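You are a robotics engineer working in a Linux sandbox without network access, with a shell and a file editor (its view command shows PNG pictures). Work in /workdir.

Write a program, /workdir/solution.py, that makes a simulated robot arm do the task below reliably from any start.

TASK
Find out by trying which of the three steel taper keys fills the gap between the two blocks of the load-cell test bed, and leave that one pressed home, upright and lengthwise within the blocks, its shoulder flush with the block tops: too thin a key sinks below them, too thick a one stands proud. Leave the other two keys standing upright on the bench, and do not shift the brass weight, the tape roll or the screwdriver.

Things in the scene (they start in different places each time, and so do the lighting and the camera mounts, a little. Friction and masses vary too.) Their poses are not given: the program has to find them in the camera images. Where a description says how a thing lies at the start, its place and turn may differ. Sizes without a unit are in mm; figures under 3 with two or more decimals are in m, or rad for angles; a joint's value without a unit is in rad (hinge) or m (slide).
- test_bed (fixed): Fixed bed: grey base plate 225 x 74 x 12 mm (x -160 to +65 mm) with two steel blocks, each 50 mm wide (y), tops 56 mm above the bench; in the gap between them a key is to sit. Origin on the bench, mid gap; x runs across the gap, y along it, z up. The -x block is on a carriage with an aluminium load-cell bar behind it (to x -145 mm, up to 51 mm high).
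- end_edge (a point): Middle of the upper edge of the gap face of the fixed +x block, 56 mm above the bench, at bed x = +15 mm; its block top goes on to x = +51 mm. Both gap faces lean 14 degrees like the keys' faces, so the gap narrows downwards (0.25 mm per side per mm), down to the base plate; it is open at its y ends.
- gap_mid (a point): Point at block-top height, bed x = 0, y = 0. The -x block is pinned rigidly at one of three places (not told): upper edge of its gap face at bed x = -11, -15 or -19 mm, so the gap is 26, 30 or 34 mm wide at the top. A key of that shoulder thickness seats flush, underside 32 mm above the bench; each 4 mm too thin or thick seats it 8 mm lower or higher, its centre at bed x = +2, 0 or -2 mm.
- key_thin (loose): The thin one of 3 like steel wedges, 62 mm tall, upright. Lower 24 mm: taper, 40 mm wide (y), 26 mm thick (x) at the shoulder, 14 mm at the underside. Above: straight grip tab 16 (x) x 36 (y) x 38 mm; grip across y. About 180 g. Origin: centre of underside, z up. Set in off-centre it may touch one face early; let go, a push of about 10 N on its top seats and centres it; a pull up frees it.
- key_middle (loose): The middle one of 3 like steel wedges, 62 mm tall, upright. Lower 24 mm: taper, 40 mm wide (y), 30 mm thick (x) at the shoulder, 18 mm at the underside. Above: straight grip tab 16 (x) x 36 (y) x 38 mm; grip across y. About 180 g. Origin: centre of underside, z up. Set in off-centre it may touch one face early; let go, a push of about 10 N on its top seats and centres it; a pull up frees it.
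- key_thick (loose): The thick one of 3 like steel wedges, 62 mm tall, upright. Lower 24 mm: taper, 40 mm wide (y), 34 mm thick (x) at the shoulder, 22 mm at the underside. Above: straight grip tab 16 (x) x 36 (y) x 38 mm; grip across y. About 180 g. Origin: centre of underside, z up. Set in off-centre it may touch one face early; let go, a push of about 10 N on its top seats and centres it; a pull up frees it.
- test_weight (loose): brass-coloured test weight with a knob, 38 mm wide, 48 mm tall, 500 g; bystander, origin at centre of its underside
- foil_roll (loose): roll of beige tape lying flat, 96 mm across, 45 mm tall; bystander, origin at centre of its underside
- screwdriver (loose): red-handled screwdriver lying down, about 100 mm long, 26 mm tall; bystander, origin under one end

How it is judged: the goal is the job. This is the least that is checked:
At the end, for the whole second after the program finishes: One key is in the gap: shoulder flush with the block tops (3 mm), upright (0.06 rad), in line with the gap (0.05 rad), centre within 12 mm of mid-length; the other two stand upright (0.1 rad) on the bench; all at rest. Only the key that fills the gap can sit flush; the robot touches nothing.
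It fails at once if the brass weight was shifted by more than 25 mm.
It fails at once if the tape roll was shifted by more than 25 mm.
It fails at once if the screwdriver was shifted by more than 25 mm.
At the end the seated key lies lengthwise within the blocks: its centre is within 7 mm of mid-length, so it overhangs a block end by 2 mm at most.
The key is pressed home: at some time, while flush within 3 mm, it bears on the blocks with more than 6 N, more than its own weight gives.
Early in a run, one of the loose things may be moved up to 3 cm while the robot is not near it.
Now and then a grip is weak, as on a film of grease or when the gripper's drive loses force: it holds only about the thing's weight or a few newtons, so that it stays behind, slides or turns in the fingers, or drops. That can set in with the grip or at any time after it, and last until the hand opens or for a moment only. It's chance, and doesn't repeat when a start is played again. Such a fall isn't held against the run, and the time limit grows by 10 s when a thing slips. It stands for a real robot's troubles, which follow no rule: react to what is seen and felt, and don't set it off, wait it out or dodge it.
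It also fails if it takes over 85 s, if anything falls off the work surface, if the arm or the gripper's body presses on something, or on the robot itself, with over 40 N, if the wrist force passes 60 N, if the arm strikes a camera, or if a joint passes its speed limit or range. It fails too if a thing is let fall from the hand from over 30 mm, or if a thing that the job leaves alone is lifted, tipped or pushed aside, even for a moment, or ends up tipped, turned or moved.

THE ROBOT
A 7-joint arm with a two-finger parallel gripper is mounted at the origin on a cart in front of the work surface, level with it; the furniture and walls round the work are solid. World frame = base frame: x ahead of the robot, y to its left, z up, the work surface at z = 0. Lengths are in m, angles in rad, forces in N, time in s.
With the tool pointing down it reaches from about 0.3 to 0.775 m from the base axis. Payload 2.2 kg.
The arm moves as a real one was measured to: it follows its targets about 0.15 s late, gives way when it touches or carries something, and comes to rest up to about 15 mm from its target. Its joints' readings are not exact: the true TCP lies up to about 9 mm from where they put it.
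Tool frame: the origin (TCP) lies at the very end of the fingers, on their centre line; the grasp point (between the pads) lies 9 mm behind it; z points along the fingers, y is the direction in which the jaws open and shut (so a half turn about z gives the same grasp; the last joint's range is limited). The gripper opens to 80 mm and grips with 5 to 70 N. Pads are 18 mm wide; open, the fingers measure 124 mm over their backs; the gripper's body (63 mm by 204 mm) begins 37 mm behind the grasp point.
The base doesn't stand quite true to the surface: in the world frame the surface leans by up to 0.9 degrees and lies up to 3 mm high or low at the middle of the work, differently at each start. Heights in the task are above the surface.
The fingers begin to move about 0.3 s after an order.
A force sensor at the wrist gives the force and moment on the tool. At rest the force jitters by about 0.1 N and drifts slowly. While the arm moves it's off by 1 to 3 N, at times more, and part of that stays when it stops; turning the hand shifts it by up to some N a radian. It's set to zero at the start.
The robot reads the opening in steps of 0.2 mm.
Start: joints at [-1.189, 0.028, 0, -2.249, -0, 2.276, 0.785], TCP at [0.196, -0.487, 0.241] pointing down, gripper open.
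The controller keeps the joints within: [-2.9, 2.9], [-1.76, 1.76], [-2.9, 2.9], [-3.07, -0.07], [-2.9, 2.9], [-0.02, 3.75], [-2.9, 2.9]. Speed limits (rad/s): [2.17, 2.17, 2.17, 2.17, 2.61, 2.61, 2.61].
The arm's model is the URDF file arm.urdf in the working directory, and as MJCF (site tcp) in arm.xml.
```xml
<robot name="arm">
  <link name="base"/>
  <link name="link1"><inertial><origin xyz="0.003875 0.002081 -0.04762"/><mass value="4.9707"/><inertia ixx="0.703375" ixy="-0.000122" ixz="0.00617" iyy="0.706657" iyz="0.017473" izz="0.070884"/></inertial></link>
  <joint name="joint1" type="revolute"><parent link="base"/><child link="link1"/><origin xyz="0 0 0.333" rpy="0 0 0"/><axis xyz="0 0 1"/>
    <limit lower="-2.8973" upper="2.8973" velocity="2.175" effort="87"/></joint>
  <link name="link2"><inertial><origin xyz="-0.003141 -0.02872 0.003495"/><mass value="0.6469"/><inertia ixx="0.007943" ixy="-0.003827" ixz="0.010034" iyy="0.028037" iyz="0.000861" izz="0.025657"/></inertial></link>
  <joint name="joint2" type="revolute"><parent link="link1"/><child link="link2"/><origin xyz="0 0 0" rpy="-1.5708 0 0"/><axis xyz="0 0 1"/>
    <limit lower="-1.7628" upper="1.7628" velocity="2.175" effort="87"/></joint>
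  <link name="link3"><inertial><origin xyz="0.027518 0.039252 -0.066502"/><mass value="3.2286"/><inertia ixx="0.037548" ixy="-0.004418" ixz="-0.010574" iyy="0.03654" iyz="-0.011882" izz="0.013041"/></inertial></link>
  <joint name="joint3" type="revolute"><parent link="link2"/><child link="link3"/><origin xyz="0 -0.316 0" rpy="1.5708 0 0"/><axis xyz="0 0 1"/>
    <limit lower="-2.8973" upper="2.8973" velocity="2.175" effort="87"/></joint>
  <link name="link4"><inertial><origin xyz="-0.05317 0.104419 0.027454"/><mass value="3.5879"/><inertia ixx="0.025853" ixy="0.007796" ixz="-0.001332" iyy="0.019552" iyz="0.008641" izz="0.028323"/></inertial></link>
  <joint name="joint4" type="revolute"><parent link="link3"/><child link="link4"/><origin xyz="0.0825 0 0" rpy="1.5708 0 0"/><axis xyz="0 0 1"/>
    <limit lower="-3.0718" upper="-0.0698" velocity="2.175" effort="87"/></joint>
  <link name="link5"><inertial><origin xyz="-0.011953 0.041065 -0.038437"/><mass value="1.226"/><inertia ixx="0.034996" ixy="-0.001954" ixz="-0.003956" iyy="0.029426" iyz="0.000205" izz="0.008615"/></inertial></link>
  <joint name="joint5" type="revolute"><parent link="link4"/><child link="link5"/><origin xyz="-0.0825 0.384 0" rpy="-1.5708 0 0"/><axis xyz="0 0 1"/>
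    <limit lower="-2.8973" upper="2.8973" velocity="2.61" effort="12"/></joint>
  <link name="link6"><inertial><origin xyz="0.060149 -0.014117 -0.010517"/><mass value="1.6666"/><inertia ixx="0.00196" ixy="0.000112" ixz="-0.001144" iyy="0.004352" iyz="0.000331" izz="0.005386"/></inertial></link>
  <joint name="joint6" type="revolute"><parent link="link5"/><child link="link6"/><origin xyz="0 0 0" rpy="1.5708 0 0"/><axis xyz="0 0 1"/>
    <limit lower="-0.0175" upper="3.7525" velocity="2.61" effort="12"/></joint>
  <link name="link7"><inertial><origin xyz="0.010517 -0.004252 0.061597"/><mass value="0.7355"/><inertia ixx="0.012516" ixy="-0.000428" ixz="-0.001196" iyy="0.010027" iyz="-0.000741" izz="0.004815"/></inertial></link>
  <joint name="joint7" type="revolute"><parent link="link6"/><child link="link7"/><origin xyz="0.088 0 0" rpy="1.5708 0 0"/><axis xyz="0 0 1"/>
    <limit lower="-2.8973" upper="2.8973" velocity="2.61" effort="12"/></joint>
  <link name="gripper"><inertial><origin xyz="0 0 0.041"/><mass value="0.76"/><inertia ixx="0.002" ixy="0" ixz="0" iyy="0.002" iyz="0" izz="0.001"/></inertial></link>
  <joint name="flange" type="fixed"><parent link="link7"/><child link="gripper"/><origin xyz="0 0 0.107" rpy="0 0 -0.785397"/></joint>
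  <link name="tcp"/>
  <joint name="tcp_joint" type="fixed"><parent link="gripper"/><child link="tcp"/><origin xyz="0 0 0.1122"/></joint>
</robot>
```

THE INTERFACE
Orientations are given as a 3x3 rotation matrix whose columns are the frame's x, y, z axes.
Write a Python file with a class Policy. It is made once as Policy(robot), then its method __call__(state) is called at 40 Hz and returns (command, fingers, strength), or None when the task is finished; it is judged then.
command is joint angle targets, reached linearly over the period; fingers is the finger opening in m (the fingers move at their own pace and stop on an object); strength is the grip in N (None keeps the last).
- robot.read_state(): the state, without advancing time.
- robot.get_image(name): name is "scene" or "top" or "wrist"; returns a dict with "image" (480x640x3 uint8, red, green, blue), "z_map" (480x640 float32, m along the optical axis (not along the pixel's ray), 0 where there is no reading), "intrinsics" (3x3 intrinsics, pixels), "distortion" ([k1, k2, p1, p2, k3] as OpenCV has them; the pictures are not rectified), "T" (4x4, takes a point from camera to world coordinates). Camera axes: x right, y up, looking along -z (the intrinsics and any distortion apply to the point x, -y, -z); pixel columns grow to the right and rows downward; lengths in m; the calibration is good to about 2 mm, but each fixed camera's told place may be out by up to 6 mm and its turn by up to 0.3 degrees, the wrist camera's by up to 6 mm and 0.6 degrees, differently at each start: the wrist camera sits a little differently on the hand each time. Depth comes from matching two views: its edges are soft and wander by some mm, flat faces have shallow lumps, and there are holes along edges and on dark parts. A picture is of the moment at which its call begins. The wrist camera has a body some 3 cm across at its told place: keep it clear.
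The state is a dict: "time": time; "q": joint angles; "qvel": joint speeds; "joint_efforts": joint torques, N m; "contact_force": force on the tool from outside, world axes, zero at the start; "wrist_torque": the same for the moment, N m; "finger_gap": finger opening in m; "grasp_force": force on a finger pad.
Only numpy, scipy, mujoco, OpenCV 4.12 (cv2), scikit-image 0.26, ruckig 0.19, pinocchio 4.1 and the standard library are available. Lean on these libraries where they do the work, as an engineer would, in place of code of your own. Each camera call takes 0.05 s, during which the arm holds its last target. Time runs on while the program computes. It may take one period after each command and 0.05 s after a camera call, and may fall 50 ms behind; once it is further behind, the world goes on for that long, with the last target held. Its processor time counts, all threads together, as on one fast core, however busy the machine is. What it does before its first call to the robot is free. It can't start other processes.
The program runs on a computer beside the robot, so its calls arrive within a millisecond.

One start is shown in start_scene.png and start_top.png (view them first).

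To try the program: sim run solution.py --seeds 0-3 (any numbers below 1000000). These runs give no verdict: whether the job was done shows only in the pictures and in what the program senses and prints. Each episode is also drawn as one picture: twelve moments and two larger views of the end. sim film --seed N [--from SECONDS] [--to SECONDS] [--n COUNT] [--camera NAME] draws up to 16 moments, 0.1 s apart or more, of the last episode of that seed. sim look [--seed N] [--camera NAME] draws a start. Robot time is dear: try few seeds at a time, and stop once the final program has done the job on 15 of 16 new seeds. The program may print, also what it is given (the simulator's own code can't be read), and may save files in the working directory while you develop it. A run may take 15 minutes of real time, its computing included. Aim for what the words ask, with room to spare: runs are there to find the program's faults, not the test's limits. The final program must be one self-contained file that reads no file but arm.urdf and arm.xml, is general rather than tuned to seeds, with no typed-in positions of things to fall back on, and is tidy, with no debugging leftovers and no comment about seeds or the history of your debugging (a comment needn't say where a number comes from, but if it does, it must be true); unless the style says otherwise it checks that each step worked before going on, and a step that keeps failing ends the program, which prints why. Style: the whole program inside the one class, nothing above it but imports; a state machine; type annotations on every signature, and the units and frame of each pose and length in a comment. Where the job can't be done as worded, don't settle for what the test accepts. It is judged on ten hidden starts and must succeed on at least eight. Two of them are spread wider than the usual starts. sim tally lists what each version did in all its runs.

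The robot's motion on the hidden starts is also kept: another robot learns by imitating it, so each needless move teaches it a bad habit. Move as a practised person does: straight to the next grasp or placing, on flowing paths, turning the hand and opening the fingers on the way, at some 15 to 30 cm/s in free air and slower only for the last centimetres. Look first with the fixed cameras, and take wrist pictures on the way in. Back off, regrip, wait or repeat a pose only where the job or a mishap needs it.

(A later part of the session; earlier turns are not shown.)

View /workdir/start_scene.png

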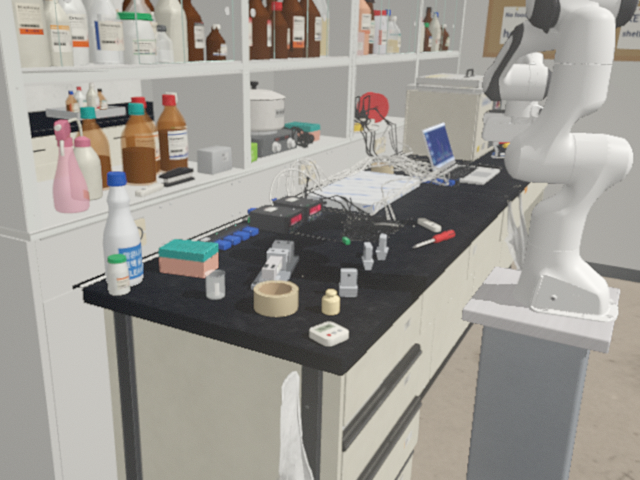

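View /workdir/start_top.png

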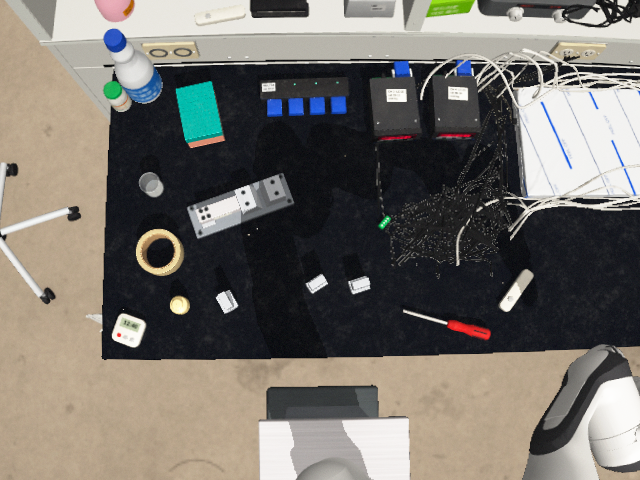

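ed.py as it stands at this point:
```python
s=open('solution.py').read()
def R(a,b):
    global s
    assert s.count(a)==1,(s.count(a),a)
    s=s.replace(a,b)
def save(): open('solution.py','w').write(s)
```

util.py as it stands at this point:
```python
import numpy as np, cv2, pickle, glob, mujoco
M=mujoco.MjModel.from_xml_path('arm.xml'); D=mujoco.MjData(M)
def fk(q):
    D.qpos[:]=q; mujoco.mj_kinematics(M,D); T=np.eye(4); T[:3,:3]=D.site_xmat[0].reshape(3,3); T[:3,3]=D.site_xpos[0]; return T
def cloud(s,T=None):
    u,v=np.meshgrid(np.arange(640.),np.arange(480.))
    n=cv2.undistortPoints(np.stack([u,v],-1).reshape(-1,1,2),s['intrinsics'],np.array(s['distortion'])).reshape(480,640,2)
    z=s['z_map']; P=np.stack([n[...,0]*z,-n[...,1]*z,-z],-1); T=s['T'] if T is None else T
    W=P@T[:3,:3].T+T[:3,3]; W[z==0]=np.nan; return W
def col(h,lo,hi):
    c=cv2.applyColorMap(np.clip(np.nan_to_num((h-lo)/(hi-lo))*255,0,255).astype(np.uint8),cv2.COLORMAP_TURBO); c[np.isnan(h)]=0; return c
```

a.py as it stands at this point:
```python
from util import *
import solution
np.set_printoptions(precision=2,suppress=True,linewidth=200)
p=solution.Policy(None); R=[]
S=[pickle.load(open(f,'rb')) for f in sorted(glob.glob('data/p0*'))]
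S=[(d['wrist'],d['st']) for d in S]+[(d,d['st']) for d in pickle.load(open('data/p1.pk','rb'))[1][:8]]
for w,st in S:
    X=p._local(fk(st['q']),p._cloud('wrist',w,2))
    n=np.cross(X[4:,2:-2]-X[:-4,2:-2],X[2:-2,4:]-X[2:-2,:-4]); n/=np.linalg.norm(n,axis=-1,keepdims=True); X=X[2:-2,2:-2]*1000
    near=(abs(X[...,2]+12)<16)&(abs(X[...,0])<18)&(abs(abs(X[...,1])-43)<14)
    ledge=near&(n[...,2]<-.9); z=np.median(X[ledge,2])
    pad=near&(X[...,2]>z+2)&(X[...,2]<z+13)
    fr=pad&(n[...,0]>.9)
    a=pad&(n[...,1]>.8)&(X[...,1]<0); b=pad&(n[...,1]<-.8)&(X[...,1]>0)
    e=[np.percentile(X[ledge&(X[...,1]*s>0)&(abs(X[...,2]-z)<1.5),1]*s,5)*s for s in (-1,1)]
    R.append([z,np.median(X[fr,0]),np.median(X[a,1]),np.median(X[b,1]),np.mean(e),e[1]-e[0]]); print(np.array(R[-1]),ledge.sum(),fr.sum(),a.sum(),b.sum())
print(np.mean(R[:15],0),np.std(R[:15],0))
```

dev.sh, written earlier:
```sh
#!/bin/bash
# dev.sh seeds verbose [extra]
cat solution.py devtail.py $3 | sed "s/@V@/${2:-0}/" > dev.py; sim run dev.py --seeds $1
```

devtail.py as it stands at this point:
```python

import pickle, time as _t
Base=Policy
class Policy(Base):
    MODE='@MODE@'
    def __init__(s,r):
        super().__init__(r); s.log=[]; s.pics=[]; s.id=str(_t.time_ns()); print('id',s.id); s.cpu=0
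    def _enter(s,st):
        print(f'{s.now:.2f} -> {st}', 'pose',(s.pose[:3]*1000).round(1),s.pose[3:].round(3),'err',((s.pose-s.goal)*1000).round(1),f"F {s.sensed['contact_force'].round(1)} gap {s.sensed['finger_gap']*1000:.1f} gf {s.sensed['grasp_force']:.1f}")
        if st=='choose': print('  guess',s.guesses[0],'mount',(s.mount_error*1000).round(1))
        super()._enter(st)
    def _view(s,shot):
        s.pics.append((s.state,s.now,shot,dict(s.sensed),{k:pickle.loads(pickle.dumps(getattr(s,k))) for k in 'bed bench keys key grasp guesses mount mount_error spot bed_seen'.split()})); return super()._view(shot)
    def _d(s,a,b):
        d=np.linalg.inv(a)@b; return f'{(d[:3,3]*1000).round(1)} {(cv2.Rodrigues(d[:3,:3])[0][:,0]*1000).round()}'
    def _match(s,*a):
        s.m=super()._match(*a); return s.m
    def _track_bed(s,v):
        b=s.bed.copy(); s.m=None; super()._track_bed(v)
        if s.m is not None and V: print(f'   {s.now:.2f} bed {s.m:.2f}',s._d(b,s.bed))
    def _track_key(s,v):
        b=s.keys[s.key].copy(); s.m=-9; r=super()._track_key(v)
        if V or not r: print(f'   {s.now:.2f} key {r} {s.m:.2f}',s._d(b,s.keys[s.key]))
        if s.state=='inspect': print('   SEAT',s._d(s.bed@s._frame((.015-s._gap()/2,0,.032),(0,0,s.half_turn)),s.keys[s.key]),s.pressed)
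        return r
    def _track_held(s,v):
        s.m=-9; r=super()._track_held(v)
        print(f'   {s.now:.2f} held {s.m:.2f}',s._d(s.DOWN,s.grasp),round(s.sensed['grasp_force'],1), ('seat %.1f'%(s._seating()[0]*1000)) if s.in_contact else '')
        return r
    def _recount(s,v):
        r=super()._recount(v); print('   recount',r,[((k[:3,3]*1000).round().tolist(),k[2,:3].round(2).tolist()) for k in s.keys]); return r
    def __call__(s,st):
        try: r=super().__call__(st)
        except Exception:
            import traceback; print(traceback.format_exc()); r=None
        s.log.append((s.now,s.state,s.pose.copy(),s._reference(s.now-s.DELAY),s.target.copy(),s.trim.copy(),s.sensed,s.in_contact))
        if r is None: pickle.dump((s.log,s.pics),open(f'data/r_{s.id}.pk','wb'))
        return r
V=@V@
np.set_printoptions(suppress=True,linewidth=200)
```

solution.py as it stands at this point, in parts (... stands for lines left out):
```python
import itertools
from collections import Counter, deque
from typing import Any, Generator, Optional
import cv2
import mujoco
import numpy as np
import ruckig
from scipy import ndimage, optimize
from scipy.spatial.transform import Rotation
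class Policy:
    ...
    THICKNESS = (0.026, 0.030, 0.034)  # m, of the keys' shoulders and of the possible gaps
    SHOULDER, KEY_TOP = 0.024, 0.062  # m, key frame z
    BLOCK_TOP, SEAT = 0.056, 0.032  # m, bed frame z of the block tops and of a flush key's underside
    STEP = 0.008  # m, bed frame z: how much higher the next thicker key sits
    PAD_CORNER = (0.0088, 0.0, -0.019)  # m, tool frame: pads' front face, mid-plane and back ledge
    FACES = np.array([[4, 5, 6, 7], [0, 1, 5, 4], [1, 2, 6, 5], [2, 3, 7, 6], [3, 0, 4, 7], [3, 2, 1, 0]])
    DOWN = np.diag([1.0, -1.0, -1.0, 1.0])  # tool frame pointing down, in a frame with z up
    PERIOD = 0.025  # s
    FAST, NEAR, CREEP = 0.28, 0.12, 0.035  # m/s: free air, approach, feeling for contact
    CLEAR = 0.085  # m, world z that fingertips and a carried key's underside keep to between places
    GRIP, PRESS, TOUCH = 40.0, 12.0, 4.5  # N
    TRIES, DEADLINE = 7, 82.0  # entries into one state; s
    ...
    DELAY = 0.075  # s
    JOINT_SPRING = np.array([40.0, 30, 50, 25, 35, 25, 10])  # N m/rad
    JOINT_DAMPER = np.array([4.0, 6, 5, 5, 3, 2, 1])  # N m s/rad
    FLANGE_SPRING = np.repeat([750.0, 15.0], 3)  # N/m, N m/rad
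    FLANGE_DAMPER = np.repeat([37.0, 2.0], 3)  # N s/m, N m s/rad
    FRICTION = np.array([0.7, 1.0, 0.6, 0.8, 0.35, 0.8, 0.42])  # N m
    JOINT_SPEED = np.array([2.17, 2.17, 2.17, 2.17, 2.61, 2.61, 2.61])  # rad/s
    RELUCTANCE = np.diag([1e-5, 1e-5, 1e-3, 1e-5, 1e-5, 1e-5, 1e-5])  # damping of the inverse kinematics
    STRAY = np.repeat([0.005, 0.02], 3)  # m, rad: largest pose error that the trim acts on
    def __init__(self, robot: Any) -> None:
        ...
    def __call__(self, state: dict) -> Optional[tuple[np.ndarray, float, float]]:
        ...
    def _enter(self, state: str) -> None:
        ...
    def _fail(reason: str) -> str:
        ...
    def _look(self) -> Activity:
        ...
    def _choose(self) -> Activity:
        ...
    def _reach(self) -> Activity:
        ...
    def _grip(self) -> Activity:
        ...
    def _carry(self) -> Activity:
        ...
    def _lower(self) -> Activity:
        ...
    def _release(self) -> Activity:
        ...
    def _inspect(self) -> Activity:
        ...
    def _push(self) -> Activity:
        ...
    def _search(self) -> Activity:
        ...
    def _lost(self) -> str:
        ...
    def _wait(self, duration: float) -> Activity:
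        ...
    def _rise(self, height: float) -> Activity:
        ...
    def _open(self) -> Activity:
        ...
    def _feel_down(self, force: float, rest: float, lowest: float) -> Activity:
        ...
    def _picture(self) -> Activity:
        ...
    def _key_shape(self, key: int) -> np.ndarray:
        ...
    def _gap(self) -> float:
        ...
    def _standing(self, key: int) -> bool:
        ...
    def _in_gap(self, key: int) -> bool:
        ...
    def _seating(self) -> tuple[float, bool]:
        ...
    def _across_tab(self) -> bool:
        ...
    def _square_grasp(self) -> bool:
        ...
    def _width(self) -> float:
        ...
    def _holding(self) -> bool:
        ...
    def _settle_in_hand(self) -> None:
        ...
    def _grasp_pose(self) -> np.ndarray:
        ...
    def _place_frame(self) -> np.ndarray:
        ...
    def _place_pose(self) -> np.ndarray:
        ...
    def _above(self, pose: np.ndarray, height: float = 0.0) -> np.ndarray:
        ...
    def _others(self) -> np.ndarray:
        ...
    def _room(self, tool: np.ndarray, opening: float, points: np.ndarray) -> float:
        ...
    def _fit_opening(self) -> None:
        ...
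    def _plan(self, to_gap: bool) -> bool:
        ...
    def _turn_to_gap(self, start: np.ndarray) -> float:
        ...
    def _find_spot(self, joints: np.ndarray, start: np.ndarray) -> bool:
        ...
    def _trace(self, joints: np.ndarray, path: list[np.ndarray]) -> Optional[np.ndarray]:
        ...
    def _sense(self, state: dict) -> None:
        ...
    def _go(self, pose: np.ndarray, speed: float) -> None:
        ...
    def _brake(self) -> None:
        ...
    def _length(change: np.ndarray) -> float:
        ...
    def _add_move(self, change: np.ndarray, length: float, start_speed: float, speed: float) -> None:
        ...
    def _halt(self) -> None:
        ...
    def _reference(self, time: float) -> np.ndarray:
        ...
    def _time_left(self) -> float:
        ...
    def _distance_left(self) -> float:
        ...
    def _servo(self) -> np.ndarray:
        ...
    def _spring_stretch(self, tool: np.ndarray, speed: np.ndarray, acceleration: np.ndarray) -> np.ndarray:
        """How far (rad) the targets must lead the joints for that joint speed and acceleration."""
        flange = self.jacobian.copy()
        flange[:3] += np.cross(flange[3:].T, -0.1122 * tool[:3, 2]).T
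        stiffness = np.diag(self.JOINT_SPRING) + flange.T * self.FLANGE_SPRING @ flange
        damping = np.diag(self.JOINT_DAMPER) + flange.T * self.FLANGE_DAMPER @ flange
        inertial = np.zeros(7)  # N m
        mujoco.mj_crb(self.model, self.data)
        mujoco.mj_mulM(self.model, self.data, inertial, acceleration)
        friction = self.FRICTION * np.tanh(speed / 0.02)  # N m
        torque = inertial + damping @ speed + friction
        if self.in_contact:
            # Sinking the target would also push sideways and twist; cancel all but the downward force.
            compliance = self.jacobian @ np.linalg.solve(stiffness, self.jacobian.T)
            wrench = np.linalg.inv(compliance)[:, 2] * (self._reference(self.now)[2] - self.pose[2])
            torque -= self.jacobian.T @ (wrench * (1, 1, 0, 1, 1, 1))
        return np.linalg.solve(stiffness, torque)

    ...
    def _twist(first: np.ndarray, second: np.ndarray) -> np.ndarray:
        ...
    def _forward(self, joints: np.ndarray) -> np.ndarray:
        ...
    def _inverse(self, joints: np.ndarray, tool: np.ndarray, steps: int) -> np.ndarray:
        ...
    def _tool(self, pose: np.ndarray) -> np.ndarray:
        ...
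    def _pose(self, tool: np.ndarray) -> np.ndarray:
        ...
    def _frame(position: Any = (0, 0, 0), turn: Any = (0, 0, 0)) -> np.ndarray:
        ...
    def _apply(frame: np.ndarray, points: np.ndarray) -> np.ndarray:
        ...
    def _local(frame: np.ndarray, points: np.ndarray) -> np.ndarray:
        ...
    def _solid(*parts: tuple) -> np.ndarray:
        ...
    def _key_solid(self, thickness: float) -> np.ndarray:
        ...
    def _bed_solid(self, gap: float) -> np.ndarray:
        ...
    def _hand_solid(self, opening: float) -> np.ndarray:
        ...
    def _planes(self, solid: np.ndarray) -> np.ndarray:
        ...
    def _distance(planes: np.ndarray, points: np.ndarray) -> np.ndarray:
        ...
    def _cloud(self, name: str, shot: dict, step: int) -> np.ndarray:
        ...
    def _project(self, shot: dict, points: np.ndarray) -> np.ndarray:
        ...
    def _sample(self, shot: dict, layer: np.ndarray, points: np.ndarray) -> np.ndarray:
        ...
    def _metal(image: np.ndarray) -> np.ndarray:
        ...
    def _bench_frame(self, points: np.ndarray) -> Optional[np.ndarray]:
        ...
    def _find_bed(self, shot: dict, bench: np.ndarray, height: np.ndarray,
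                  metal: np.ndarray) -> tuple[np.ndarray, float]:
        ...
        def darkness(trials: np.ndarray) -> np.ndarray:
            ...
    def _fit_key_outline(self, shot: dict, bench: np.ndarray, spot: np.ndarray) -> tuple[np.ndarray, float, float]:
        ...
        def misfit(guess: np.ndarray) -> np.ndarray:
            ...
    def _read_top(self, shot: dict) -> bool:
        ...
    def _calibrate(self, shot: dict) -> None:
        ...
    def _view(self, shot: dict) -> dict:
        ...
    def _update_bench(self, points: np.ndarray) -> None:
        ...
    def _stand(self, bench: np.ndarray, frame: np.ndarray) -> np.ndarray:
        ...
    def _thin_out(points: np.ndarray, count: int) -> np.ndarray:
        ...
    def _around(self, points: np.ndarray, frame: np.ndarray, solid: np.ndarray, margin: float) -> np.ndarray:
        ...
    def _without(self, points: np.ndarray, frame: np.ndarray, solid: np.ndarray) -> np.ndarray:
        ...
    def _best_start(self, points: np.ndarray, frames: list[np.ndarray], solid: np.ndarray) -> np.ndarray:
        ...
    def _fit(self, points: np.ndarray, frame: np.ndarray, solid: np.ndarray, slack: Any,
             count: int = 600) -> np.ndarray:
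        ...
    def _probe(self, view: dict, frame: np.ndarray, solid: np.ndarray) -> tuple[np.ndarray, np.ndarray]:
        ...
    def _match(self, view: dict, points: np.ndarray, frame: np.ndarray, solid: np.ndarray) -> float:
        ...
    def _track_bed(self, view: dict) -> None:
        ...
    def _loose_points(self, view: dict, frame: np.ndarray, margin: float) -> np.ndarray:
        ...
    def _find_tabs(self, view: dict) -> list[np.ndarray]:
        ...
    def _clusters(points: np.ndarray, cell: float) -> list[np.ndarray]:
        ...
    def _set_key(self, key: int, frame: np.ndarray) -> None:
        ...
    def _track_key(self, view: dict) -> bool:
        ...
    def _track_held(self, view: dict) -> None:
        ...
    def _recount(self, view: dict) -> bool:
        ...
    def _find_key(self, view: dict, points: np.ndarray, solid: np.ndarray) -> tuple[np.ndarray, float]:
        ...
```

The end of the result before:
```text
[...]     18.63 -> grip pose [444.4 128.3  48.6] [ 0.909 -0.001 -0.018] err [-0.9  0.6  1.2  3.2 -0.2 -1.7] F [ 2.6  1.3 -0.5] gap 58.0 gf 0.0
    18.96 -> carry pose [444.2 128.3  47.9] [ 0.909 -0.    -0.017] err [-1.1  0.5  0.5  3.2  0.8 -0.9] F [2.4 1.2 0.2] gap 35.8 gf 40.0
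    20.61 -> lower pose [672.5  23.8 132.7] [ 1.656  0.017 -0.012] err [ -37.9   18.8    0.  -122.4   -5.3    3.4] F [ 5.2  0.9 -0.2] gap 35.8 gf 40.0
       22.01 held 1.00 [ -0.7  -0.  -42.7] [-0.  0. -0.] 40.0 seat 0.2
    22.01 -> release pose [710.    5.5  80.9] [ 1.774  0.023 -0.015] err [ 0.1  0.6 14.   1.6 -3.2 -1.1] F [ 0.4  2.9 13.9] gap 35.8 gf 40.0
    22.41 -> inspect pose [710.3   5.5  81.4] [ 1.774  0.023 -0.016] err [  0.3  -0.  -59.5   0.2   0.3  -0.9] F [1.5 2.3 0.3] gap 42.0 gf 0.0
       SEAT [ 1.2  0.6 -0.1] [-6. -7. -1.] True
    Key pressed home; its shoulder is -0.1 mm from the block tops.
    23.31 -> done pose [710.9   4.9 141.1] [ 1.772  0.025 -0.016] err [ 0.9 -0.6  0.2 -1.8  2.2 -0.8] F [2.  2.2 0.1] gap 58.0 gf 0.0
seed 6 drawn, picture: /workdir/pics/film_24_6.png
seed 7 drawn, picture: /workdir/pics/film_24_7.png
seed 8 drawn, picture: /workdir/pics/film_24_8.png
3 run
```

```bash
cd /workdir; python - <<'E'
from ed import *
R('''        torque = inertial + damping @ speed + friction
        if self.in_contact:
            # Sinking the target would also push sideways and twist; cancel all but the downward force.
            compliance = self.jacobian @ np.linalg.solve(stiffness, self.jacobian.T)
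            wrench = np.linalg.inv(compliance)[:, 2] * (self._reference(self.now)[2] - self.pose[2])
            torque -= self.jacobian.T @ (wrench * (1, 1, 0, 1, 1, 1))
        return np.linalg.solve(stiffness, torque)
''','''        return np.linalg.solve(stiffness, inertial + damping @ speed + friction)
''')
save()
d=open('devtail.py').read()
d=d.replace("""        if r is None: pickle.dump((s.log,s.pics),open(f'data/r_{s.id}.pk','wb'))
""","""        if r is None:
            pickle.dump((s.log,[]),open(f'data/r_{s.id}.pk','wb'))
            for i in range(0,len(s.pics),10): pickle.dump(s.pics[i:i+10],open(f'data/v_{s.id}_{i:03d}.pk','wb'))
""").replace("print(f'   {s.now:.2f} held","if V or s.m<.95 or s.in_contact or abs(s.sensed['grasp_force']-40)>1: print(f'   {s.now:.2f} held").replace("if V or not r: print","if V or (not r and s.m>-9): print")
open('devtail.py','w').write(d)
E
cat > inj_drop.py <<'E'
Dev=Policy
class Policy(Dev):
    t0=None
    def __call__(s,st):
        r=super().__call__(st)
        if s.t0 is None and s.state=='carry': s.t0=s.now+np.random.default_rng().uniform(@A@); print('DROP order at',s.t0)
        if r is not None and s.t0 and s.t0<s.now<s.t0+.2: r=(r[0],.045,r[2])
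        return r
E
sed 's/@A@/.3,1.0/' inj_drop.py > inj.py; rm data/r_*; wc -l solution.py; df -h . | tail -1; ./dev.sh 9-12 0 inj.py
```

```text
1156 solution.py
/dev/vda        252G  2.7G   79G   4% /
seed 9: ran (7.42 s, 0.5 s of it while the program computed)
  peaks (forces smoothed over 0.04 s; joint_speed as a share of its limit): {'wrist_N': 3.12, 'joint_speed': 0.47}
  printed:
    id 1799215123963244884
    0.49 -> choose pose [ 195.6 -487.1  239.2] [-1.189  0.004  0.   ] err [-0.  0. -0. -0.  0.  0.] F [-0. -0. -0.] gap 80.5 gf 0.0
      guess ((2, 0, 1), 1) mount [ 0.3  3.  -2. ]
    0.52 -> reach pose [ 195.6 -487.1  239.2] [-1.189  0.004  0.   ] err [-0.  0. -0. -0.  0.  0.] F [-0.1 -0.   0.1] gap 80.5 gf 0.0
    3.39 -> grip pose [484.6 -87.   49.1] [-1.848 -0.018  0.008] err [-0.2  0.8  1.2  2.   0.3  0.2] F [-0.2 -0.7 -0.4] gap 58.0 gf 0.0
    3.72 -> carry pose [484.4 -87.5  48.8] [-1.849 -0.019  0.007] err [-0.4  0.2  0.9  1.1 -0.1 -0.3] F [-0.7 -0.5  0.2] gap 35.8 gf 40.0
    DROP order at 4.623002038624895
    5.07 -> search pose [624.7  -0.1 130.1] [-1.502 -0.024  0.003] err [ -63.6  -36.7   -0.7 -193.9    4.3   -0.7] F [ 0.4  0.6 -0.2] gap 43.2 gf 0.0
       recount True [([513.0, 211.0, -0.0], [-0.01, -0.02, 1.0]), ([446.0, -10.0, 4.0], [-0.0, -0.02, 1.0]), ([590.0, 3.0, 25.0], [-0.03, -1.0, 0.0])]
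    5.99 -> choose pose [626.7   0.9 140.1] [-1.31   0.002 -0.003] err [ 2.   0.3  0.1 -1.   2.3 -2.8] F [-0.1  0.3 -0.1] gap 69.9 gf 0.0
      guess ((2, 0, 1), 1) mount [ 0.3  3.  -2. ]
    Giving up: a key lies where it cannot be picked up and stood upright
    5.99 -> failed pose [626.7   0.9 140.1] [-1.31   0.002 -0.003] err [ 2.   0.3  0.1 -1.   2.3 -2.8] F [-0.1  0.3 -0.1] gap 69.9 gf 0.0
seed 10: ran (1.74 s, 0.32 s of it while the program computed)
  peaks (forces smoothed over 0.04 s; joint_speed as a share of its limit): {'wrist_N': 0.15, 'joint_speed': 0.01}
  printed:
    id 1799215123990733932
    0.44 -> choose pose [ 195.6 -487.1  239.2] [-1.189  0.004  0.   ] err [-0. -0.  0. -0. -0. -0.] F [-0.   0.  -0.1] gap 80.5 gf 0.0
      guess ((2, 0, 1), 2) mount [-3.4 -3.   2.6]
    Giving up: a key lies where it cannot be picked up and stood upright
    0.44 -> failed pose [ 195.6 -487.1  239.2] [-1.189  0.004  0.   ] err [-0. -0.  0. -0. -0. -0.] F [-0.   0.  -0.1] gap 80.5 gf 0.0
seed 11: ran (7.7 s, 0.53 s of it while the program computed)
  peaks (forces smoothed over 0.04 s; joint_speed as a share of its limit): {'wrist_N': 3.09, 'joint_speed': 0.43}
  printed:
    id 1799215124019662991
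    0.47 -> choose pose [ 195.6 -487.1  239.2] [-1.189  0.004  0.   ] err [ 0. -0.  0.  0. -0. -0.] F [-0.   0.  -0.1] gap 80.5 gf 0.0
      guess ((2, 1, 0), 0) mount [-4.8  1.9  1.6]
    0.50 -> reach pose [ 195.6 -487.1  239.2] [-1.189  0.004  0.   ] err [-0. -0.  0.  0. -0. -0.] F [ 0.2 -0.1 -0.1] gap 80.5 gf 0.0
    3.95 -> grip pose [479.4  23.5  45.3] [ 1.321  0.007 -0.032] err [-0.3  0.2  1.   3.1  0.1 -0.1] F [ 0.6  1.2 -0.1] gap 58.0 gf 0.0
    4.28 -> carry pose [479.2  23.3  44.9] [ 1.32   0.008 -0.032] err [-0.5  0.1  0.6  3.   0.4  0.7] F [ 1.1  0.8 -0. ] gap 35.8 gf 40.0
    DROP order at 4.732597204409153
       5.15 held 1.00 [ -0.5   0.  -42.6] [ 0.  2. -0.] 0.0 
    5.22 -> search pose [530.7  40.8 131.4] [ 1.299  0.012 -0.039] err [-85.9 -30.8   2.   35.1  20.3  -4.4] F [1.8 2.7 0.4] gap 43.2 gf 0.0
       recount True [([579.0, 38.0, 4.0], [-0.04, -0.0, 1.0]), ([382.0, 267.0, -6.0], [0.02, -0.03, 1.0]), ([490.0, 44.0, 17.0], [0.99, -0.02, -0.16])]
    6.22 -> choose pose [533.4  41.3 140.5] [1.261 0.002 0.002] err [ 2.2  0.3  0.5 -3.   2.2  1.5] F [0.6 0.9 0.1] gap 69.9 gf 0.0
      guess ((2, 1, 0), 0) mount [-4.8  1.9  1.6]
    Giving up: a key lies where it cannot be picked up and stood upright
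    6.22 -> failed pose [533.4  41.3 140.5] [1.261 0.002 0.002] err [ 2.2  0.3  0.5 -3.   2.2  1.5] F [0.6 0.9 0.1] gap 69.9 gf 0.0
seed 12: ran (27.16 s, 0.61 s of it while the program computed)
  peaks (forces smoothed over 0.04 s; joint_speed as a share of its limit): {'wrist_N': 16.4, 'joint_speed': 1.0}
  printed:
    id 1799215123970287414
    0.44 -> choose pose [ 195.6 -487.1  239.2] [-1.189  0.004  0.   ] err [-0.  0.  0.  0. -0. -0.] F [0.  0.1 0.1] gap 80.5 gf 0.0
      guess ((2, 1, 0), 1) mount [ 2.7  0.3 -4.1]
    0.47 -> reach pose [ 195.6 -487.1  239.2] [-1.189  0.004  0.   ] err [-0. -0.  0.  0. -0. -0.] F [0.  0.2 0.1] gap 80.5 gf 0.0
    4.17 -> grip pose [564.3 105.9  50.6] [ 0.236 -0.02  -0.011] err [-0.8  0.6  0.8  3.4  2.   2.2] F [-0.2 -0.  -0.4] gap 58.0 gf 0.0
    4.49 -> carry pose [564.2 105.5  50.1] [ 0.235 -0.019 -0.011] err [-0.9  0.3  0.3  3.3  2.6  1.8] F [ 0.4 -0.2 -0.8] gap 35.8 gf 40.0
    DROP order at 5.408841713669284
    5.79 -> lower pose [645.7 164.9 134.2] [ 1.116 -0.003 -0.03 ] err [ -29.9  -11.6   -0.3 -231.5  -12.9   -4.5] F [ 1.2  1.4 -0. ] gap 39.9 gf 0.0
    5.84 -> search pose [653.1 169.  134.5] [ 1.184 -0.    -0.03 ] err [ -40.2  -12.     2.2 -290.   -18.8   -3.6] F [ 1.3 -0.3  0.6] gap 43.2 gf 0.0
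       recount True [([408.0, 118.0, 4.0], [-0.02, -0.02, 1.0]), ([599.0, 210.0, 26.0], [-0.98, -0.03, -0.2]), ([429.0, -44.0, 7.0], [0.03, -0.01, 1.0])]
    6.64 -> choose pose [656.8 170.3 138.6] [1.472 0.01  0.001] err [ 3.1  0.8 -1.4 -2.   9.8  0.6] F [ 0.7 -0.1  0.3] gap 69.6 gf 0.0
      guess ((2, 1, 0), 1) mount [ 2.7  0.3 -4.1]
    6.73 -> reach pose [656.9 170.1 139.2] [1.471 0.009 0.   ] err [ 3.3  0.6 -0.8 -3.4  8.7  0.3] F [0.7 0.  0.6] gap 69.9 gf 0.0
    8.28 -> search pose [598.4 254.6  31. ] [ 1.594  0.811 -0.043] err [ 0.6  0.8  9.4 -6.7  6.1 -4.5] F [-13.9  -6.   20.5] gap 58.0 gf 0.0
       recount True [([408.0, 118.0, 5.0], [-0.01, -0.02, 1.0]), ([600.0, 211.0, 27.0], [-0.98, -0.03, -0.19]), ([429.0, -44.0, 8.0], [0.03, -0.01, 1.0])]
    10.03 -> choose pose [596.  243.  137.4] [1.606 0.005 0.007] err [-2.1 -0.5 -2.6  5.1  4.8  6.7] F [ 0.6 -0.   0.1] gap 70.1 gf 0.0
      guess ((2, 1, 0), 1) mount [ 2.7  0.3 -4.1]
    10.18 -> reach pose [596.4 243.2 137.9] [1.606 0.004 0.006] err [-1.7 -0.4 -2.1  5.1  4.4  5.7] F [0.6 0.4 0.2] gap 70.1 gf 0.0
    11.72 -> search pose [597.6 254.4  30.8] [ 1.597  0.817 -0.04 ] err [-0.3  0.7  9.3 -0.5  7.5 -2.4] F [-34.1   9.9  40.8] gap 58.0 gf 0.0
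       recount True [([408.0, 118.0, 5.0], [-0.01, -0.02, 1.0]), ([601.0, 211.0, 27.0], [-0.98, -0.03, -0.19]), ([429.0, -44.0, 8.0], [0.03, -0.01, 1.0])]
    13.47 -> choose pose [596.1 242.9 137.4] [1.603 0.005 0.007] err [-2.1 -0.6 -2.6  5.3  4.8  6.5] F [0.3 0.1 0.1] gap 70.1 gf 0.0
      guess ((2, 1, 0), 1) mount [ 2.7  0.3 -4.1]
    13.61 -> reach pose [596.6 243.1 137.9] [1.603 0.004 0.005] err [-1.6 -0.4 -2.1  5.3  4.4  5.5] F [0.7 0.3 0.2] gap 70.1 gf 0.0
    15.21 -> grip pose [598.4 256.2  23.5] [ 1.593  0.621 -0.043] err [  0.4   1.6   7.6  -8.7   6.9 -13.7] F [-1.   0.9  3.3] gap 58.0 gf 0.0
    15.53 -> carry pose [598.4 256.   23.2] [ 1.594  0.622 -0.043] err [  0.3   1.5   7.4  -8.5   7.1 -13.3] F [-2.2  1.4  8.4] gap 35.2 gf 40.2
    17.43 -> lower pose [514.  267.1 138.9] [ 1.655 -0.892 -0.037] err [  5.    1.   -1.1  -1.7 222.1  15.3] F [-0.9  0.5 -0.8] gap 34.9 gf 39.9
    18.76 -> release pose [510.3 267.3  44.7] [ 1.657 -1.124 -0.052] err [ 1.   0.9  4.5  6.9 -5.  -7.6] F [-1.  -0.2  6.9] gap 34.9 gf 39.9
    19.16 -> inspect pose [510.  266.7  43. ] [ 1.653 -1.121 -0.049] err [  0.8   0.4 -67.    2.7  -1.3  -4.3] F [0.1 0.6 1. ] gap 41.2 gf 0.0
       SEAT [ 55.2 183.  -32.3] [ -0.   0. 276.] False
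    19.88 -> choose pose [511.3 266.5 108.4] [ 1.651 -1.115 -0.052] err [ 2.1  0.2 -1.6  1.   4.5 -7.6] F [0.1 0.1 0.6] gap 58.0 gf 0.0
      guess ((2, 1, 0), 1) mount [ 2.7  0.3 -4.1]
    19.91 -> reach pose [511.1 266.5 109.2] [ 1.653 -1.115 -0.054] err [ 1.9  0.2 -0.8  2.5  4.6 -9. ] F [ 0.2 -0.   0.5] gap 58.0 gf 0.0
    21.58 -> grip pose [514.4 275.5  48.1] [ 1.63   0.022 -0.022] err [ 2.1 -0.3  0.2  0.1 10.9  0.9] F [ 0.2 -0.1 -0.3] gap 58.0 gf 0.0
    21.91 -> carry pose [513.9 275.2  47.8] [ 1.63   0.022 -0.021] err [ 1.6 -0.5 -0.2  0.1 11.3  1.8] F [0.4 0.7 2.2] gap 35.8 gf 40.0
    23.21 -> lower pose [641.8 196.  134.1] [ 1.419  0.016 -0.026] err [-33.8  19.   -0.3  65.4  -7.    0.4] F [ 0.9 -0.9  0.7] gap 35.8 gf 40.0
       24.56 held 1.00 [ -0.9   0.  -42. ] [ 0. -9. -0.] 40.0 seat -0.2
    24.56 -> release pose [675.4 176.   83. ] [ 1.355  0.018 -0.022] err [-0.5  0.3 12.2 -0.2 -6.1  3.9] F [-8.4 -0.7 14.2] gap 35.8 gf 40.0
    24.96 -> inspect pose [675.6 175.9  83.5] [ 1.355  0.018 -0.023] err [  0.2  -0.1 -59.6  -0.2  -0.3  -0.6] F [0.5 0.2 0.3] gap 42.0 gf 0.0
       SEAT [ 1.3 -1.3 -0.3] [ -2.  -3. -10.] True
    Key pressed home; its shoulder is -0.3 mm from the block tops.
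    25.86 -> done pose [676.9 175.5 143.2] [ 1.352  0.02  -0.024] err [ 1.5 -0.5  0.1 -3.   1.6 -2.1] F [0.4 0.3 0.7] gap 58.0 gf 0.0
seed 9 drawn, picture: /workdir/pics/film_28_9.png
seed 10 drawn, picture: /workdir/pics/film_28_10.png
seed 11 drawn, picture: /workdir/pics/film_28_11.png
seed 12 drawn, picture: /workdir/pics/film_28_12.png
4 run
```

```bash
cd /workdir; cat > rp.py <<'E'
from util import *
import solution, importlib
np.set_printoptions(precision=3,suppress=True,linewidth=200)
TOPS=sorted(glob.glob('data/p0*'))
class Rb:
    def __init__(s,st): s.st=st
    def read_state(s): return s.st
def start(f):
    d=pickle.load(open(f,'rb')); p=solution.Policy(Rb(d['st'])); p._calibrate(d['wrist']); assert p._read_top(d['top']); return p
def pics(i): return sum([pickle.load(open(f,'rb')) for f in sorted(glob.glob(f'data/v_*{i}*'))],[])
def restore(pic):
    state,now,shot,st,k=pic
    e=k['mount_error']
    for f in TOPS:
        d=pickle.load(open(f,'rb')); p=solution.Policy(Rb(d['st'])); p._calibrate(d['wrist'])
        if np.abs(p.mount_error-e).max()<.0004: p=start(f); break
    else: p=solution.Policy(Rb(st)); print('no top')
    p.__dict__.update(k); p.state=state; p.pose=p._pose(fk(st['q'])); p._sense(st); p.goal=p.pose.copy(); p.joints=st['q'].copy()
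    v=p._view(shot); p._track_bed(v); return p,v
def draw(p,v):
    im=v['image'][...,::-1].copy()
    for T,S in [(p.bed,p._bed_solid(p._gap()))]+[(p.keys[k],p._key_shape(k)) for k in range(3)]:
        for q in p._project(v,p._apply(T,S)): cv2.polylines(im,[q[f].astype('i4') for f in p.FACES],True,(0,0,255),1)
    return im
E
cat > a.py <<'E'
from rp import *
for f in TOPS:
    p=start(f); g=p._choose()
    try: next(g); r='ok'
    except StopIteration: r='FAIL'
    print(r,p.key,p._grasp_pose(),p._place_pose() if r=='ok' else '')
    if r=='FAIL':
        j=p.joints
        for pose in np.linspace(p.goal,p._above(p._grasp_pose()),28): j=p._inverse(j,p._tool(pose),3); print(pose,j)
out=[]
for i in ('3963244884','4019662991','3970287414'):
    P=pics(i); k=[a for a in P if a[0]=='search'][0]; p,v=restore(k); p._recount(v); out.append(draw(p,v)); print(len(p.free))
for a in [a for a in P if a[0]=='reach' and a[1]>6][:3]: p,v=restore(a); print(p._track_key(v)); out.append(draw(p,v))
cv2.imwrite('m.png',np.vstack([np.hstack(out[:3]),np.hstack(out[3:6])]))
E
python a.py; python - <<'E'
from util import *
np.set_printoptions(precision=2,suppress=True,linewidth=200)
L,_=pickle.load(open(glob.glob('data/r_*3970287414*')[0],'rb'))
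for l in L:
    if np.max(abs(l[6]['qvel'])/[2.17,2.17,2.17,2.17,2.61,2.61,2.61])>.8: print(round(l[0],2),l[1],l[6]['q'],l[6]['qvel'])
E
```

View /workdir/m.png

```text
ok 2 [0.561 0.153 0.042 0.21  0.    0.   ] [ 0.679 -0.098  0.074  1.284  0.     0.   ]
ok 0 [ 0.572  0.03   0.042 -1.577  0.     0.   ] [ 0.488 -0.028  0.074 -1.507  0.     0.   ]
ok 0 [ 0.45  -0.154  0.042 -2.11   0.     0.   ] [ 0.656  0.021  0.074 -1.257  0.     0.   ]
ok 0 [ 0.449  0.072  0.042 -0.433  0.     0.   ] [0.635 0.173 0.074 1.417 0.    0.   ]
ok 2 [0.422 0.076 0.042 0.714 0.    0.   ] [0.677 0.096 0.074 1.488 0.    0.   ]
ok 1 [ 0.479  0.17   0.042 -0.093  0.     0.   ] [0.646 0.085 0.074 1.272 0.    0.   ]
ok 1 [0.55  0.014 0.042 0.632 0.    0.   ] [0.641 0.026 0.074 1.38  0.    0.   ]
Giving up: a key lies where it cannot be picked up and stood upright
FAIL 0 [0.341 0.257 0.042 2.178 0.    0.   ] 
[ 0.196 -0.487  0.239 -1.189  0.004  0.   ] [-1.189  0.032  0.    -2.248  0.     2.276  0.785]
[ 0.201 -0.46   0.234 -1.064  0.003  0.   ] [-1.159 -0.025  0.    -2.333 -0.     2.305  0.691]
[ 0.206 -0.432  0.229 -0.94   0.003  0.   ] [-1.126 -0.08   0.001 -2.414 -0.001  2.331  0.6  ]
[ 0.212 -0.404  0.224 -0.815  0.003  0.   ] [-1.089 -0.134  0.001 -2.491 -0.001  2.354  0.513]
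[ 0.217 -0.377  0.219 -0.69   0.003  0.   ] [-1.049 -0.187  0.001 -2.564 -0.001  2.374  0.429]
[ 0.222 -0.349  0.214 -0.566  0.003  0.   ] [-1.004 -0.239  0.001 -2.634 -0.001  2.392  0.349]
[ 0.228 -0.322  0.209 -0.441  0.003  0.   ] [-0.955 -0.29   0.001 -2.7   -0.002  2.407  0.273]
[ 0.233 -0.294  0.204 -0.316  0.003  0.   ] [-0.901 -0.338  0.001 -2.761 -0.002  2.42   0.203]
[ 0.239 -0.267  0.199 -0.191  0.003  0.   ] [-0.842 -0.385  0.001 -2.818 -0.002  2.431  0.138]
[ 0.244 -0.239  0.194 -0.067  0.002  0.   ] [-0.776 -0.429  0.001 -2.871 -0.001  2.441  0.079]
[ 0.249 -0.212  0.19   0.058  0.002  0.   ] [-0.704 -0.468  0.002 -2.919 -0.001  2.449  0.026]
[ 0.255 -0.184  0.185  0.183  0.002  0.   ] [-0.626 -0.502  0.002 -2.961 -0.001  2.457 -0.021]
[ 0.26  -0.156  0.18   0.307  0.002  0.   ] [-0.542 -0.529  0.002 -2.997 -0.001  2.466 -0.062]
[ 0.265 -0.129  0.175  0.432  0.002  0.   ] [-0.453 -0.548  0.002 -3.026 -0.001  2.477 -0.097]
[ 0.271 -0.101  0.17   0.557  0.002  0.   ] [-0.359 -0.555  0.002 -3.032 -0.     2.491 -0.128]
[ 0.276 -0.074  0.165  0.681  0.002  0.   ] [-0.262 -0.552  0.002 -3.032  0.     2.509 -0.156]
[ 0.282 -0.046  0.16   0.806  0.001  0.   ] [-0.164 -0.535  0.003 -3.032  0.     2.531 -0.183]
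[ 0.287 -0.019  0.155  0.931  0.001  0.   ] [-0.066 -0.505  0.003 -3.032  0.     2.558 -0.21 ]
[0.292 0.009 0.15  1.055 0.001 0.   ] [ 0.029 -0.463  0.003 -3.032  0.     2.588 -0.239]
[0.298 0.037 0.145 1.18  0.001 0.   ] [ 0.12  -0.413  0.003 -3.032  0.     2.618 -0.272]
[0.303 0.064 0.14  1.305 0.001 0.   ] [ 0.206 -0.356  0.003 -3.004  0.     2.647 -0.311]
[0.308 0.092 0.135 1.43  0.001 0.   ] [ 0.287 -0.296  0.003 -2.969  0.     2.672 -0.355]
[0.314 0.119 0.13  1.554 0.001 0.   ] [ 0.361 -0.234  0.003 -2.927  0.     2.694 -0.406]
[0.319 0.147 0.125 1.679 0.001 0.   ] [ 0.428 -0.17   0.003 -2.88  -0.     2.71  -0.462]
[0.325 0.174 0.12  1.804 0.    0.   ] [ 0.49  -0.107  0.003 -2.828 -0.     2.721 -0.525]
[0.33  0.202 0.115 1.928 0.    0.   ] [ 0.546 -0.044  0.003 -2.771 -0.     2.727 -0.593]
[0.335 0.229 0.11  2.053 0.    0.   ] [ 0.597  0.018  0.003 -2.709 -0.     2.727 -0.667]
[0.341 0.257 0.105 2.178 0.    0.   ] [ 0.643  0.079  0.003 -2.644 -0.001  2.723 -0.746]
ok 0 [ 0.487 -0.083  0.042 -1.851  0.     0.   ] [ 0.677  0.033  0.074 -1.377  0.     0.   ]
ok 0 [0.437 0.127 0.042 0.89  0.    0.   ] [0.701 0.006 0.074 1.772 0.    0.   ]
ok 2 [0.46  0.046 0.042 1.303 0.    0.   ] [0.672 0.089 0.074 1.243 0.    0.   ]
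ok 0 [0.539 0.102 0.042 0.214 0.    0.   ] [0.67  0.181 0.074 1.342 0.    0.   ]
ok 2 [ 0.473  0.232  0.042 -0.674  0.     0.   ] [ 0.611  0.084  0.074 -1.312  0.     0.   ]
ok 2 [0.377 0.268 0.042 0.46  0.    0.   ] [0.659 0.033 0.074 1.407 0.    0.   ]
ok 1 [ 0.526  0.092  0.042 -0.237  0.     0.   ] [0.709 0.088 0.074 1.251 0.    0.   ]
515
643
603
True
True
True
16.83 carry [ 0.43  0.43  0.   -1.97 -0.05  2.43 -0.37] [-0.26 -0.44  0.01 -0.91  2.15  1.11 -1.86]
16.91 carry [ 0.41  0.4   0.   -2.04  0.12  2.5  -0.52] [-0.18 -0.32  0.02 -0.72  2.45  0.77 -2.16]
16.93 carry [ 0.41  0.39  0.   -2.05  0.19  2.52 -0.58] [-0.16 -0.28  0.03 -0.64  2.5   0.64 -2.22]
16.96 carry [ 0.4   0.39  0.01 -2.07  0.24  2.53 -0.63] [-0.13 -0.23  0.02 -0.55  2.15  0.49 -2.01]
17.03 carry [ 0.39  0.37  0.01 -2.1   0.39  2.56 -0.76] [-0.07 -0.14  0.03 -0.31  2.29  0.15 -1.93]
17.06 carry [ 0.39  0.37  0.01 -2.11  0.45  2.56 -0.81] [-0.06 -0.11  0.02 -0.25  2.43 -0.02 -2.08]
17.08 carry [ 0.39  0.37  0.01 -2.11  0.51  2.56 -0.87] [-0.05 -0.09  0.02 -0.23  2.51 -0.01 -2.17]
17.11 carry [ 0.39  0.36  0.01 -2.12  0.57  2.56 -0.92] [-0.06 -0.07  0.01 -0.21  2.55 -0.02 -2.23]
17.13 carry [ 0.39  0.36  0.01 -2.12  0.64  2.56 -0.98] [-0.08 -0.05  0.   -0.18  2.57 -0.15 -2.26]
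17.16 carry [ 0.39  0.36  0.01 -2.13  0.7   2.55 -1.03] [-0.11 -0.03  0.   -0.16  2.58 -0.32 -2.29]
17.18 carry [ 0.38  0.36  0.01 -2.13  0.77  2.54 -1.09] [-0.16 -0.02  0.   -0.14  2.59 -0.5  -2.31]
17.26 carry [ 0.36  0.36  0.01 -2.14  0.96  2.49 -1.27] [-0.34  0.   -0.   -0.16  2.58 -1.01 -2.37]
17.28 carry [ 0.35  0.36  0.01 -2.15  1.03  2.46 -1.33] [-0.42  0.02 -0.   -0.18  2.57 -1.22 -2.39]
17.31 carry [ 0.34  0.36  0.01 -2.15  1.09  2.43 -1.38] [-0.46  0.04 -0.01 -0.18  2.18 -1.2  -2.18]
20.58 reach [ 0.4   0.38  0.01 -2.19  1.01  2.54 -1.3 ] [ 0.46 -0.09 -0.   -0.08 -2.17  0.91  2.17]
20.61 reach [ 0.41  0.37  0.01 -2.19  0.96  2.56 -1.25] [ 0.44 -0.06 -0.01 -0.07 -2.29  0.82  2.28]
20.63 reach [ 0.42  0.37  0.01 -2.19  0.9   2.58 -1.19] [ 0.4  -0.04 -0.   -0.06 -1.99  0.7   2.1 ]
20.71 reach [ 0.45  0.37  0.01 -2.2   0.76  2.62 -1.05] [ 0.27  0.01 -0.05 -0.03 -2.24  0.35  2.06]
20.73 reach [ 0.46  0.37  0.   -2.2   0.71  2.63 -1.  ] [ 0.22  0.03 -0.06  0.01 -2.4   0.25  2.22]
20.76 reach [ 0.46  0.37  0.   -2.2   0.64  2.64 -0.94] [ 0.18  0.03 -0.06  0.01 -2.49  0.17  2.3 ]
20.78 reach [ 0.47  0.37  0.   -2.2   0.58  2.64 -0.88] [ 0.15  0.04 -0.05  0.05 -2.54 -0.    2.34]
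20.81 reach [ 0.47  0.37  0.   -2.19  0.52  2.64 -0.82] [ 0.11  0.06 -0.03  0.08 -2.56 -0.    2.35]
20.88 reach [ 0.47  0.38 -0.   -2.18  0.32  2.63 -0.65] [ 0.06  0.11 -0.    0.23 -2.6  -0.34  2.32]
20.91 reach [ 0.48  0.38 -0.   -2.18  0.26  2.62 -0.59] [ 0.07  0.14 -0.    0.3  -2.6  -0.52  2.3 ]
20.93 reach [ 0.48  0.39 -0.   -2.17  0.2   2.61 -0.54] [ 0.09  0.16  0.    0.32 -2.2  -0.51  2.06]
```

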